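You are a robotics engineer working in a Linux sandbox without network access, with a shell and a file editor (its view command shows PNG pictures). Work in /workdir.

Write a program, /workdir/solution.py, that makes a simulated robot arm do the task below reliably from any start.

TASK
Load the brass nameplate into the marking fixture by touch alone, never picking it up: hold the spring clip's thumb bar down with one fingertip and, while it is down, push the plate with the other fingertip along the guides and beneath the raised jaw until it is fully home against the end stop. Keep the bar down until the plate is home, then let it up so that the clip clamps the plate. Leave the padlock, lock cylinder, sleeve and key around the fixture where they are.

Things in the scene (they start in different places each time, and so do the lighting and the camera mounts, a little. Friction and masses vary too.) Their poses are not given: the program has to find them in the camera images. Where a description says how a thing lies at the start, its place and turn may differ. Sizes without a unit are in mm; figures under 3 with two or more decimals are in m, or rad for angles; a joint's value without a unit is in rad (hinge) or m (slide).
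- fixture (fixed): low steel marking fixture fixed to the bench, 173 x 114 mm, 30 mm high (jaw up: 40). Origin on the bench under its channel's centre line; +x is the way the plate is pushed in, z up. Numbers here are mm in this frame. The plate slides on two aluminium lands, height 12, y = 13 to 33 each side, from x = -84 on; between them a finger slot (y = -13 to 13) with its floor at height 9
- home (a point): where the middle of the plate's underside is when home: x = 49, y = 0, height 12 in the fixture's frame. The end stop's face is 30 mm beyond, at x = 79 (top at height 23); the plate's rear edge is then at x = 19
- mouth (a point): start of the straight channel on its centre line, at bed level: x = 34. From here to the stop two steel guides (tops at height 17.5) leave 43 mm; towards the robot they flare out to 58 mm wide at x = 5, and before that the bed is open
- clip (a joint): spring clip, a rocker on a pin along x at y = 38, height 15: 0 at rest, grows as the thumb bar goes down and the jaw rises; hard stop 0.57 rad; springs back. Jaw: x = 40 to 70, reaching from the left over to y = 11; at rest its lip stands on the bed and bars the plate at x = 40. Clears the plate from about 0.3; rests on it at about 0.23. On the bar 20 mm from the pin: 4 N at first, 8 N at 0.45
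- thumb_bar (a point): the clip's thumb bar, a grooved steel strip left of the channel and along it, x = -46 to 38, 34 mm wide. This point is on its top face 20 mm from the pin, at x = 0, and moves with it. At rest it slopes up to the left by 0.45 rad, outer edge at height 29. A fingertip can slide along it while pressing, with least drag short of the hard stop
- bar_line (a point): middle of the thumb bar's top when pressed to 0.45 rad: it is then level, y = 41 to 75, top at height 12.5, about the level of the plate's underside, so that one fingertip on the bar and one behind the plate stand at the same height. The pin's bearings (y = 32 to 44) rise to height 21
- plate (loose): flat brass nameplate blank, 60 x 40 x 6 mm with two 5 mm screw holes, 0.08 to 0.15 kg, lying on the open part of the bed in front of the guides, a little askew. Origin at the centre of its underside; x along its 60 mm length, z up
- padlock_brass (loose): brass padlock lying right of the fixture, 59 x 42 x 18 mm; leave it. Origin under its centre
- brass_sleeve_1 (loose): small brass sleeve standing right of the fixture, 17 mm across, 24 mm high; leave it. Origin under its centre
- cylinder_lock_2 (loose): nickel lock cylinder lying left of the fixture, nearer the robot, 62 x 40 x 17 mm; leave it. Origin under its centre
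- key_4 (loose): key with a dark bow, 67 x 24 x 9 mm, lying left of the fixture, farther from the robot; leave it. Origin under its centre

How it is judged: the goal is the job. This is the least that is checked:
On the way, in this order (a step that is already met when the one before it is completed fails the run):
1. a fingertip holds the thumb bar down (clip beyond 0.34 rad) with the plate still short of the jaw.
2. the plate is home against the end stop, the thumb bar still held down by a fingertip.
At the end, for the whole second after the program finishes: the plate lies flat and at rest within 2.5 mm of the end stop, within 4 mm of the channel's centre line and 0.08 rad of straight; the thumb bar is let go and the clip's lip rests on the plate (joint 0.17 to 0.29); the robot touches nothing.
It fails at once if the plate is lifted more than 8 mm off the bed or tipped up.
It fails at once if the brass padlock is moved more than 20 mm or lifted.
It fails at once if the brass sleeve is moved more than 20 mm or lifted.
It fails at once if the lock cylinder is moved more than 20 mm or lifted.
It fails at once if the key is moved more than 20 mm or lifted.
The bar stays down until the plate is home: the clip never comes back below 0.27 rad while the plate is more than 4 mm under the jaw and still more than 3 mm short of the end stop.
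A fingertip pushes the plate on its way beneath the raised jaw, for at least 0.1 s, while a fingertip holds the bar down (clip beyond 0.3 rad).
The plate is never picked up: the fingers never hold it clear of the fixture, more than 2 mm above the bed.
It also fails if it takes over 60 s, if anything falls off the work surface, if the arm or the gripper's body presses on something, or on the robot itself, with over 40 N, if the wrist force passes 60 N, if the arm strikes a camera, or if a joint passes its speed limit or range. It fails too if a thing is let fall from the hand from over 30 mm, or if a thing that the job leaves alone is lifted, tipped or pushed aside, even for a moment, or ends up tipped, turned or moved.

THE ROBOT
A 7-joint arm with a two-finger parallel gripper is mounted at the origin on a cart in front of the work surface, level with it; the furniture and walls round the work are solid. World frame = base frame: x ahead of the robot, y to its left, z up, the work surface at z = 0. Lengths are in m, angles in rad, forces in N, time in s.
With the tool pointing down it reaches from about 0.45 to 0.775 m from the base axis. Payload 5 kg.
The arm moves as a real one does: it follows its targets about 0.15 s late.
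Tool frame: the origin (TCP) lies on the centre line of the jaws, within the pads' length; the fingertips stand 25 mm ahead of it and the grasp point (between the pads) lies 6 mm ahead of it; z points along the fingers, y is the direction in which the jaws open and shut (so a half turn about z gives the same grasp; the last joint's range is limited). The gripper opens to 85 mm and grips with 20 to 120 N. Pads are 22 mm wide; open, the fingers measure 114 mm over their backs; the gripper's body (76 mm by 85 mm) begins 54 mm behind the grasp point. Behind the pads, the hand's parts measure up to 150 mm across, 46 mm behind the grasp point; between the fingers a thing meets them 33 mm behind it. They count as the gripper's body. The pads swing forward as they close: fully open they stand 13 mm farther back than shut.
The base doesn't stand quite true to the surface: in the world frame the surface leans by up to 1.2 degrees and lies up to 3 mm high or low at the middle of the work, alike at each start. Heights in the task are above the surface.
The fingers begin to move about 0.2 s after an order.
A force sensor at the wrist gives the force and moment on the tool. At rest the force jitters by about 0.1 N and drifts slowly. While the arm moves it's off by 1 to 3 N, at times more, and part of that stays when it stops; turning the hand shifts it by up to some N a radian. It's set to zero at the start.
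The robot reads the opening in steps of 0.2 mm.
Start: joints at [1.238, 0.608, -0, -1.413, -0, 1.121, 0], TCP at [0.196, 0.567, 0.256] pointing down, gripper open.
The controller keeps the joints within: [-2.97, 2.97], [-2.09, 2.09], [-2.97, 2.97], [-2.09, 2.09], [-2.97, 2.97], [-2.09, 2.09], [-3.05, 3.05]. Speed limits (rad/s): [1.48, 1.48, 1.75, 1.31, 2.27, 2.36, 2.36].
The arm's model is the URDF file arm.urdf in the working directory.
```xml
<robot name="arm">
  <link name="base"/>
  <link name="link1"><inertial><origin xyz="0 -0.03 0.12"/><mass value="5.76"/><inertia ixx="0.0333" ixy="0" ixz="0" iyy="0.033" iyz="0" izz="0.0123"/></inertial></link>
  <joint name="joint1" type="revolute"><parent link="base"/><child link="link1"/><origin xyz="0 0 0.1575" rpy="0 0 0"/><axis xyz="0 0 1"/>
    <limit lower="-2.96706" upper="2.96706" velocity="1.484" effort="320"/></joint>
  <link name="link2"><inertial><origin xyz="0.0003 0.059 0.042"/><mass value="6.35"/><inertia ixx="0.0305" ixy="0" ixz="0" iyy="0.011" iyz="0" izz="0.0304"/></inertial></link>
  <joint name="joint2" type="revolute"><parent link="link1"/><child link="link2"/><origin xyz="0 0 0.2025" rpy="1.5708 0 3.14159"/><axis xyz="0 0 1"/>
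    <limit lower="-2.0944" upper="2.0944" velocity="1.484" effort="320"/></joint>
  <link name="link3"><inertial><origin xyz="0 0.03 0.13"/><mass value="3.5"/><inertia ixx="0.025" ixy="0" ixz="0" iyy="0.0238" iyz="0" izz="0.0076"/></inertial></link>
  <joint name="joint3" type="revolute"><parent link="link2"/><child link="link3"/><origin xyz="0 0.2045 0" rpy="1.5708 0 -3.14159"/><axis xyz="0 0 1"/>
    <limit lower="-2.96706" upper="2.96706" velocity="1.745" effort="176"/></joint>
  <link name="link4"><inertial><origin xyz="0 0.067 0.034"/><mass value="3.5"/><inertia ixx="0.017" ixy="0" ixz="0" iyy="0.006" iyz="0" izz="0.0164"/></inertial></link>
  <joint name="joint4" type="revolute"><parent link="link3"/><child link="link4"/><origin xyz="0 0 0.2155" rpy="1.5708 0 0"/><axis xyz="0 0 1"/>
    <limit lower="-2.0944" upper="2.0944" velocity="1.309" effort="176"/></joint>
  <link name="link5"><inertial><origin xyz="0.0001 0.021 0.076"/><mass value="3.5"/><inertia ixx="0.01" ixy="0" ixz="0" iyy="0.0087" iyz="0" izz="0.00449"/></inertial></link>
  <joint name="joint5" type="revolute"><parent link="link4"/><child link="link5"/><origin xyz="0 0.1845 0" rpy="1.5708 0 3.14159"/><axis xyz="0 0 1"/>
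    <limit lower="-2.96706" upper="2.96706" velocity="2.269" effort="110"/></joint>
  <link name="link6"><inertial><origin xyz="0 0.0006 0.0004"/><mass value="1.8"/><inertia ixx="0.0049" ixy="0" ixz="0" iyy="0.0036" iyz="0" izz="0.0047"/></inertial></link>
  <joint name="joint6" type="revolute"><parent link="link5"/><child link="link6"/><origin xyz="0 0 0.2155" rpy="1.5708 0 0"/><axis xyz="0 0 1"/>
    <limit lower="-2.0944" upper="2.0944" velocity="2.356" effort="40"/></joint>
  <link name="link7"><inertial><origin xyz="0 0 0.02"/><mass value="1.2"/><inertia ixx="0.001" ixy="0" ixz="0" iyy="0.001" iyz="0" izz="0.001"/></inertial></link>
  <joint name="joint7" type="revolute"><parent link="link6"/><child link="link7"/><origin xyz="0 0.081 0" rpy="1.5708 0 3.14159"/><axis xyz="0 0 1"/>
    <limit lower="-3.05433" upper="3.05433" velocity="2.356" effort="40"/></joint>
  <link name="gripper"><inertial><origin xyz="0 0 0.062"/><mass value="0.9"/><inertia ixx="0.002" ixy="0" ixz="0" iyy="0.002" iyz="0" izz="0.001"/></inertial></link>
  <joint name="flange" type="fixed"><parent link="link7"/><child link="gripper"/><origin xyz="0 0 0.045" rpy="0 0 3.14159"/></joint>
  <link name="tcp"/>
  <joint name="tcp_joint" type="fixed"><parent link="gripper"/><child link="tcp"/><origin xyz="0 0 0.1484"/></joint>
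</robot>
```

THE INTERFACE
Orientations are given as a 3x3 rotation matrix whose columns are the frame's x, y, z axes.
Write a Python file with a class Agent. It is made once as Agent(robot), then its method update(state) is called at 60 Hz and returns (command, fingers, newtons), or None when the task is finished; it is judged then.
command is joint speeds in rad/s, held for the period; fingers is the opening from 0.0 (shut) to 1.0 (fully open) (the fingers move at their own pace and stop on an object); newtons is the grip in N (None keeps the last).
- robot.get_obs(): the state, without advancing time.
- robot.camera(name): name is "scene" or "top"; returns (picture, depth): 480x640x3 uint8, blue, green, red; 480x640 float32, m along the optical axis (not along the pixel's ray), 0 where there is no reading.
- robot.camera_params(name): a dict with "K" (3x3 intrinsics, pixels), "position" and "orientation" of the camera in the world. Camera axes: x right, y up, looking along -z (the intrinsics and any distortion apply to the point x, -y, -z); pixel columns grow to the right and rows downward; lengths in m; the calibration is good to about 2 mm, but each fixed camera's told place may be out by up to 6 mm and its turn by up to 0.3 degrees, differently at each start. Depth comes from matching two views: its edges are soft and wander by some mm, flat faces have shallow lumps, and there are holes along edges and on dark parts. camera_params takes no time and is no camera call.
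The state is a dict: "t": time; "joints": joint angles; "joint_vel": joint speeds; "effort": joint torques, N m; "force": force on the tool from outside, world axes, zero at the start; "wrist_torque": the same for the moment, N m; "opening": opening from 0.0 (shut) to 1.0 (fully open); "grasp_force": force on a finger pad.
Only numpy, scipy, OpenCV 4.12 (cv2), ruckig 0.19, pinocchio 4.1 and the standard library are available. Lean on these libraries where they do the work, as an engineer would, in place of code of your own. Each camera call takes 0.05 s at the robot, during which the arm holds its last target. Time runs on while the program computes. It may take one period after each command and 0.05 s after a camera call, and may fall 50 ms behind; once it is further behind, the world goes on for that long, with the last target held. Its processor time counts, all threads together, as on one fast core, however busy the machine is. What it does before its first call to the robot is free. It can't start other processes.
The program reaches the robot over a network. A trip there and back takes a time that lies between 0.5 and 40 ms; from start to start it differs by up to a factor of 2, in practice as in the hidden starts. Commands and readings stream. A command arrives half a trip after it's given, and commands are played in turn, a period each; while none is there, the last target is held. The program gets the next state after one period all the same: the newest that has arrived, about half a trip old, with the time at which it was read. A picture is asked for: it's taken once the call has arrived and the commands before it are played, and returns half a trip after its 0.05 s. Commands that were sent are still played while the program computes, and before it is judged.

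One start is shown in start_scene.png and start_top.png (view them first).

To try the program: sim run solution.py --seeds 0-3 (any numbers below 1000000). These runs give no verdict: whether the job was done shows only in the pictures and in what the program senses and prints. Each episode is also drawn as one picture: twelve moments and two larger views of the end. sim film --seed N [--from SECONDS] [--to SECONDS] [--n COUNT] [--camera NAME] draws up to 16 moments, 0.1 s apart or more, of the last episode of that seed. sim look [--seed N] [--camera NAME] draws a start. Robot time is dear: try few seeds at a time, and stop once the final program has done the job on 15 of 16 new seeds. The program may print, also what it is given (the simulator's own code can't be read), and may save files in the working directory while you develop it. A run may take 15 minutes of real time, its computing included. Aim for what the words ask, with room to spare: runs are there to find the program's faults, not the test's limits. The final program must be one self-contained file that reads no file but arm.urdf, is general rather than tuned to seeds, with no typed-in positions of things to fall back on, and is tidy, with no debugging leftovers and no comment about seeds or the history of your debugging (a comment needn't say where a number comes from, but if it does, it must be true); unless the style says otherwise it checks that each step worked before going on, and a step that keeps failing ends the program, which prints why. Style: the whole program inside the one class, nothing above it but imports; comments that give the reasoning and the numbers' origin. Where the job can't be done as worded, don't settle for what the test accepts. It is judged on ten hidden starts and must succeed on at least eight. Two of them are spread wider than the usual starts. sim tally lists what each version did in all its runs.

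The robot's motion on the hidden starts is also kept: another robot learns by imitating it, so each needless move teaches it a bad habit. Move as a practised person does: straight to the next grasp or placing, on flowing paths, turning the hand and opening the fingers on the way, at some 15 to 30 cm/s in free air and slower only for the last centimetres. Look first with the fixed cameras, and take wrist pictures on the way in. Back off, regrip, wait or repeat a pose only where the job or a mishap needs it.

View /workdir/start_scene.png

View /workdir/start_top.png

```bash
cd /workdir; ls -la; sim --help; sim run --help; sim film --help; sim look --help; nproc; python -V
```

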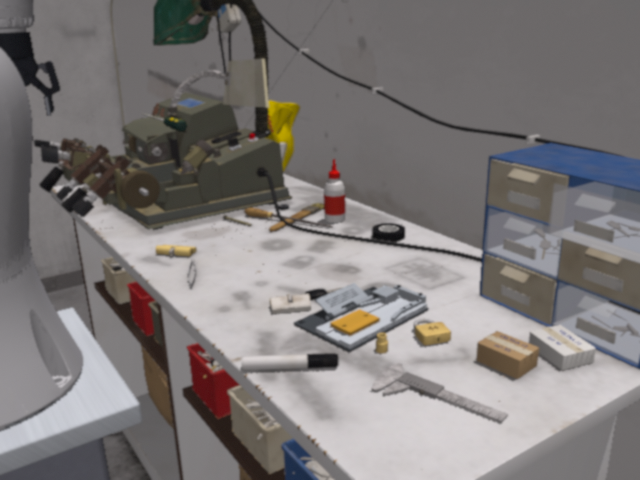

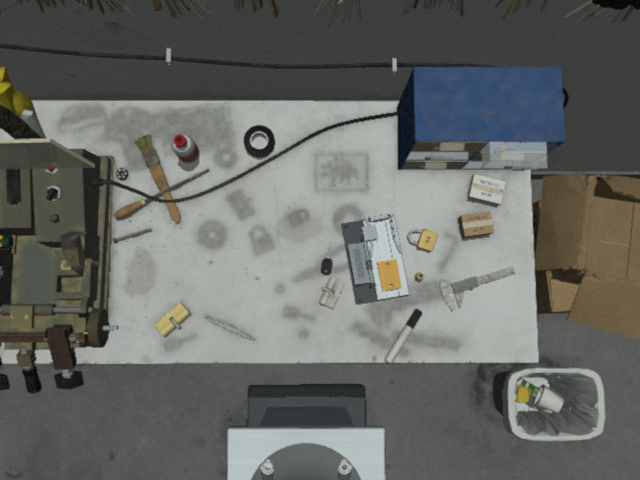

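```text
total 840
drwxr-xr-x  3 agent agent   4096 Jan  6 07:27 .
drwxr-xr-x 23 root  root    4096 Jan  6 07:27 ..
-rw-r--r--  1 agent agent   3293 Jan  1  1970 arm.urdf
drwxr-xr-x  2 agent agent   4096 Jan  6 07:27 pics
-rw-r--r--  1 agent agent 351418 Jan  1  1970 start_scene.png
-rw-r--r--  1 agent agent 489689 Jan  1  1970 start_top.png
usage: sim [-h] {run,look,film,tally} ...

positional arguments:
  {run,look,film,tally}

options:
  -h, --help            show this help message and exit
usage: sim run [-h] [--seeds SEEDS] [--film] program

positional arguments:
  program

options:
  -h, --help     show this help message and exit
  --seeds SEEDS
  --film
usage: sim film [-h] [--seed SEED] [--from START] [--to STOP] [--n N]
                [--camera CAMERA]

options:
  -h, --help       show this help message and exit
  --seed SEED
  --from START
  --to STOP
  --n N
  --camera CAMERA
usage: sim look [-h] [--seed SEED] [--camera CAMERA]

options:
  -h, --help       show this help message and exit
  --seed SEED
  --camera CAMERA
4
Python 3.13.15
```

```bash
cd /workdir; mkdir -p data; cat > grab.py <<'E'
import numpy as np, pickle, time, os
class Agent:
    def __init__(s, robot):
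        s.r=robot
    def update(s, st):
        d={'st':st}
        for n in ('top','scene'):
            d[n]=[s.r.camera(n) for _ in range(3)]
            d[n+'_p']=s.r.camera_params(n)
        k=len(os.listdir('data'))
        pickle.dump(d,open('data/g%d_%d.pkl'%(k,int(abs(d['top_p']['position'][0])*1e6)),'wb'))
        print(st,d['top_p'],d['scene_p'])
        return None
E
sim run grab.py --seeds 0-5; ls data pics
```

```text
seed 0: ran (1.64 s)
  peaks (forces smoothed over 0.04 s; joint_speed as a share of its limit): {'wrist_N': 0.03, 'joint_speed': 0.0}
  printed:
    {'t': 0.0, 'joints': array([ 1.23799859e+00,  6.07799386e-01,  2.61043781e-06, -1.41319913e+00,
           -4.36461947e-08,  1.12059603e+00,  2.42505250e-06]), 'joint_vel': array([-0.00219807, -0.0009379 , -0.00176055,  0.0001041 ,  0.00114099,
            0.00335626,  0.00033889]), 'effort': array([-5.27909835e-01, -5.86889038e+01, -7.50397602e-01,  2.36694344e+01,
           -6.55890104e-01,  4.44515145e-02,  1.41566028e-02]), 'force': array([0., 0., 0.]), 'wrist_torque': array([-0.00162221, -0.0010493 , -0.00244006]), 'grasp_force': 0.0, 'opening': 1.0002810304449647} {'K': array([[651.4763998 ,   0.        , 314.03051195],
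           [  0.        , 651.4763998 , 238.20157119],
           [  0.        ,   0.        ,   1.        ]]), 'position': array([ 0.39338129, -0.00617607,  1.3538632 ]), 'orientation': array([[ 2.63797443e-03,  9.94455827e-01, -1.05122071e-01],
           [-9.99868314e-01,  9.39758276e-04, -1.62009647e-02],
           [-1.60123544e-02,  1.05150965e-01,  9.94327350e-01]])} {'K': array([[635.07159618,   0.        , 317.91076304],
           [  0.        , 635.07159618, 245.29262213],
           [  0.        ,   0.        ,   1.        ]]), 'position': array([-0.02605181, -0.82810287,  0.41254965]), 'orientation': array([[ 0.8265785 ,  0.23116887, -0.51315587],
           [-0.56118755,  0.26909335, -0.78272428],
           [-0.04285465,  0.93495974,  0.35215587]])}
seed 1: ran (1.63 s)
  peaks (forces smoothed over 0.04 s; joint_speed as a share of its limit): {'wrist_N': 0.03, 'joint_speed': 0.0}
  printed:
    {'t': 0.0, 'joints': array([ 1.23800024e+00,  6.07800894e-01,  3.15742553e-07, -1.41320077e+00,
            4.21166935e-07,  1.12060038e+00, -8.27255691e-07]), 'joint_vel': array([-0.00186963, -0.00010379,  0.00252453,  0.00204711,  0.00142292,
            0.00165142,  0.00098235]), 'effort': array([-5.25860529e-01, -5.86736550e+01, -7.43066957e-01,  2.36875864e+01,
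           -6.42306683e-01,  5.03081151e-02,  1.39178479e-02]), 'force': array([0., 0., 0.]), 'wrist_torque': array([ 0.00240787, -0.0055091 ,  0.00162992]), 'grasp_force': 0.0, 'opening': 1.0002810304449647} {'K': array([[651.4763998 ,   0.        , 314.03051195],
           [  0.        , 651.4763998 , 238.20157119],
           [  0.        ,   0.        ,   1.        ]]), 'position': array([ 0.39314286, -0.01678502,  1.34919028]), 'orientation': array([[-0.01926727,  0.99655978, -0.08060635],
           [-0.99973245, -0.02023498, -0.01120568],
           [-0.0127982 ,  0.08036888,  0.99668302]])} {'K': array([[635.07159618,   0.        , 317.91076304],
           [  0.        , 635.07159618, 245.29262213],
           [  0.        ,   0.        ,   1.        ]]), 'position': array([-0.00987172, -0.80976809,  0.41549439]), 'orientation': array([[ 0.82619713,  0.21169996, -0.52209331],
           [-0.56316919,  0.28492345, -0.77566687],
           [-0.01545202,  0.93488061,  0.35462583]])}
seed 2: ran (1.63 s)
  peaks (forces smoothed over 0.04 s; joint_speed as a share of its limit): {'wrist_N': 0.03, 'joint_speed': 0.0}
  printed:
    {'t': 0.0, 'joints': array([ 1.23800245e+00,  6.07800950e-01,  1.37401513e-06, -1.41319928e+00,
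           -1.36901902e-06,  1.12060170e+00,  2.69323466e-07]), 'joint_vel': array([ 0.00144803,  0.00079234,  0.00144553, -0.0015333 ,  0.00114566,
            0.00050541,  0.00028808]), 'effort': array([-5.28184929e-01, -5.86876516e+01, -7.65857467e-01,  2.36692681e+01,
           -6.51712538e-01,  4.54864276e-02, -2.33736583e-03]), 'force': array([0., 0., 0.]), 'wrist_torque': array([ 0.00060641,  0.0031637 , -0.00172307]), 'grasp_force': 0.0, 'opening': 1.0002810304449647} {'K': array([[651.4763998 ,   0.        , 314.03051195],
           [  0.        , 651.4763998 , 238.20157119],
           [  0.        ,   0.        ,   1.        ]]), 'position': array([ 0.37950707, -0.02482353,  1.3779643 ]), 'orientation': array([[-0.02936015,  0.99436811, -0.10183339],
           [-0.99928853, -0.03161196, -0.02056958],
           [-0.02367289,  0.10115702,  0.99458879]])} {'K': array([[635.07159618,   0.        , 317.91076304],
           [  0.        , 635.07159618, 245.29262213],
           [  0.        ,   0.        ,   1.        ]]), 'position': array([-0.03068924, -0.82855613,  0.42115   ]), 'orientation': array([[ 0.82976128,  0.20826172, -0.51780621],
           [-0.55805693,  0.2958151 , -0.77528439],
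           [-0.00828716,  0.93226632,  0.36167781]])}
seed 3: ran (1.64 s)
  peaks (forces smoothed over 0.04 s; joint_speed as a share of its limit): {'wrist_N': 0.03, 'joint_speed': 0.0}
  printed:
    {'t': 0.0, 'joints': array([ 1.23800086e+00,  6.07800654e-01, -2.69428349e-07, -1.41319947e+00,
            2.63573816e-06,  1.12059951e+00,  7.88173664e-07]), 'joint_vel': array([ 2.75644746e-04,  1.23560992e-03, -3.43689658e-04, -1.01036306e-03,
            5.75137468e-05, -1.42000840e-03, -4.81570620e-06]), 'effort': array([-5.12703441e-01, -5.86811399e+01, -7.57896246e-01,  2.36553421e+01,
           -6.52108978e-01,  5.43372034e-02,  1.71003339e-02]), 'force': array([0., 0., 0.]), 'wrist_torque': array([-0.00160254, -0.00222783, -0.00340673]), 'grasp_force': 0.0, 'opening': 1.0002810304449647} {'K': array([[651.4763998 ,   0.        , 314.03051195],
           [  0.        , 651.4763998 , 238.20157119],
           [  0.        ,   0.        ,   1.        ]]), 'position': array([ 0.39474102, -0.02515851,  1.37282561]), 'orientation': array([[-0.01251411,  0.99602584, -0.08818124],
           [-0.99968976, -0.01436178, -0.02034986],
           [-0.02153543,  0.08789922,  0.99589656]])} {'K': array([[635.07159618,   0.        , 317.91076304],
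           [  0.        , 635.07159618, 245.29262213],
           [  0.        ,   0.        ,   1.        ]]), 'position': array([-0.02112232, -0.81695761,  0.4255909 ]), 'orientation': array([[ 0.8432025 ,  0.18010091, -0.50653056],
           [-0.53744419,  0.30479917, -0.78628952],
           [ 0.01277863,  0.93523319,  0.35380161]])}
seed 4: ran (1.64 s)
  peaks (forces smoothed over 0.04 s; joint_speed as a share of its limit): {'wrist_N': 0.03, 'joint_speed': 0.0}
  printed:
    {'t': 0.0, 'joints': array([ 1.23800062e+00,  6.07800963e-01,  9.09374390e-07, -1.41319815e+00,
            7.64402448e-07,  1.12059940e+00, -2.78249770e-06]), 'joint_vel': array([-6.01447449e-04, -1.00510108e-03, -9.31572695e-04,  6.33804618e-04,
            9.18922793e-04, -5.03332522e-04, -1.06390995e-05]), 'effort': array([-5.22712639e-01, -5.86999925e+01, -7.63468646e-01,  2.36720645e+01,
           -6.59045838e-01,  6.55611389e-02, -6.03138136e-03]), 'force': array([0., 0., 0.]), 'wrist_torque': array([ 0.00632772, -0.00454484,  0.00679525]), 'grasp_force': 0.0, 'opening': 1.0002810304449647} {'K': array([[651.4763998 ,   0.        , 314.03051195],
           [  0.        , 651.4763998 , 238.20157119],
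           [  0.        ,   0.        ,   1.        ]]), 'position': array([ 0.39532198, -0.01851728,  1.34574959]), 'orientation': array([[-0.03282861,  0.99370772, -0.10708527],
           [-0.99938215, -0.03398286, -0.00897135],
           [-0.01255396,  0.10672459,  0.99420936]])} {'K': array([[635.07159618,   0.        , 317.91076304],
           [  0.        , 635.07159618, 245.29262213],
           [  0.        ,   0.        ,   1.        ]]), 'position': array([-0.01459717, -0.80635397,  0.4372289 ]), 'orientation': array([[ 0.82697443,  0.22246079, -0.51635694],
           [-0.56216882,  0.31260106, -0.76566755],
           [-0.00891728,  0.92346726,  0.3835736 ]])}
seed 5: ran (1.64 s)
  peaks (forces smoothed over 0.04 s; joint_speed as a share of its limit): {'wrist_N': 0.03, 'joint_speed': 0.0}
  printed:
    {'t': 0.0, 'joints': array([ 1.23800098e+00,  6.07799219e-01,  4.81527615e-07, -1.41320198e+00,
            1.07697764e-06,  1.12059734e+00, -3.28086108e-06]), 'joint_vel': array([-1.05369704e-03, -1.99864015e-03,  7.82533927e-04,  6.90890277e-05,
            1.04752161e-03, -2.88614792e-03, -1.31283976e-03]), 'effort': array([-5.16352410e-01, -5.87036962e+01, -7.49492896e-01,  2.36483232e+01,
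           -6.61797517e-01,  4.16994173e-02,  2.03794002e-02]), 'force': array([0., 0., 0.]), 'wrist_torque': array([-0.00053477,  0.0014314 ,  0.00229455]), 'grasp_force': 0.0, 'opening': 1.0002810304449647} {'K': array([[651.4763998 ,   0.        , 314.03051195],
           [  0.        , 651.4763998 , 238.20157119],
           [  0.        ,   0.        ,   1.        ]]), 'position': array([ 0.36983732, -0.01886857,  1.37583806]), 'orientation': array([[-0.01982418,  0.99340491, -0.11293223],
           [-0.99967485, -0.02150662, -0.01369889],
           [-0.01603734,  0.11262394,  0.99350825]])} {'K': array([[635.07159618,   0.        , 317.91076304],
           [  0.        , 635.07159618, 245.29262213],
           [  0.        ,   0.        ,   1.        ]]), 'position': array([-0.01914424, -0.80046988,  0.4142875 ]), 'orientation': array([[ 0.81784049,  0.21309544, -0.53453462],
           [-0.57485268,  0.26041093, -0.77571293],
           [-0.02610223,  0.9416881 ,  0.33547309]])}
6 run
data:
g0_393142.pkl
g1_394741.pkl
g2_393381.pkl
g3_379507.pkl
g4_369837.pkl
g5_395321.pkl

pics:
```

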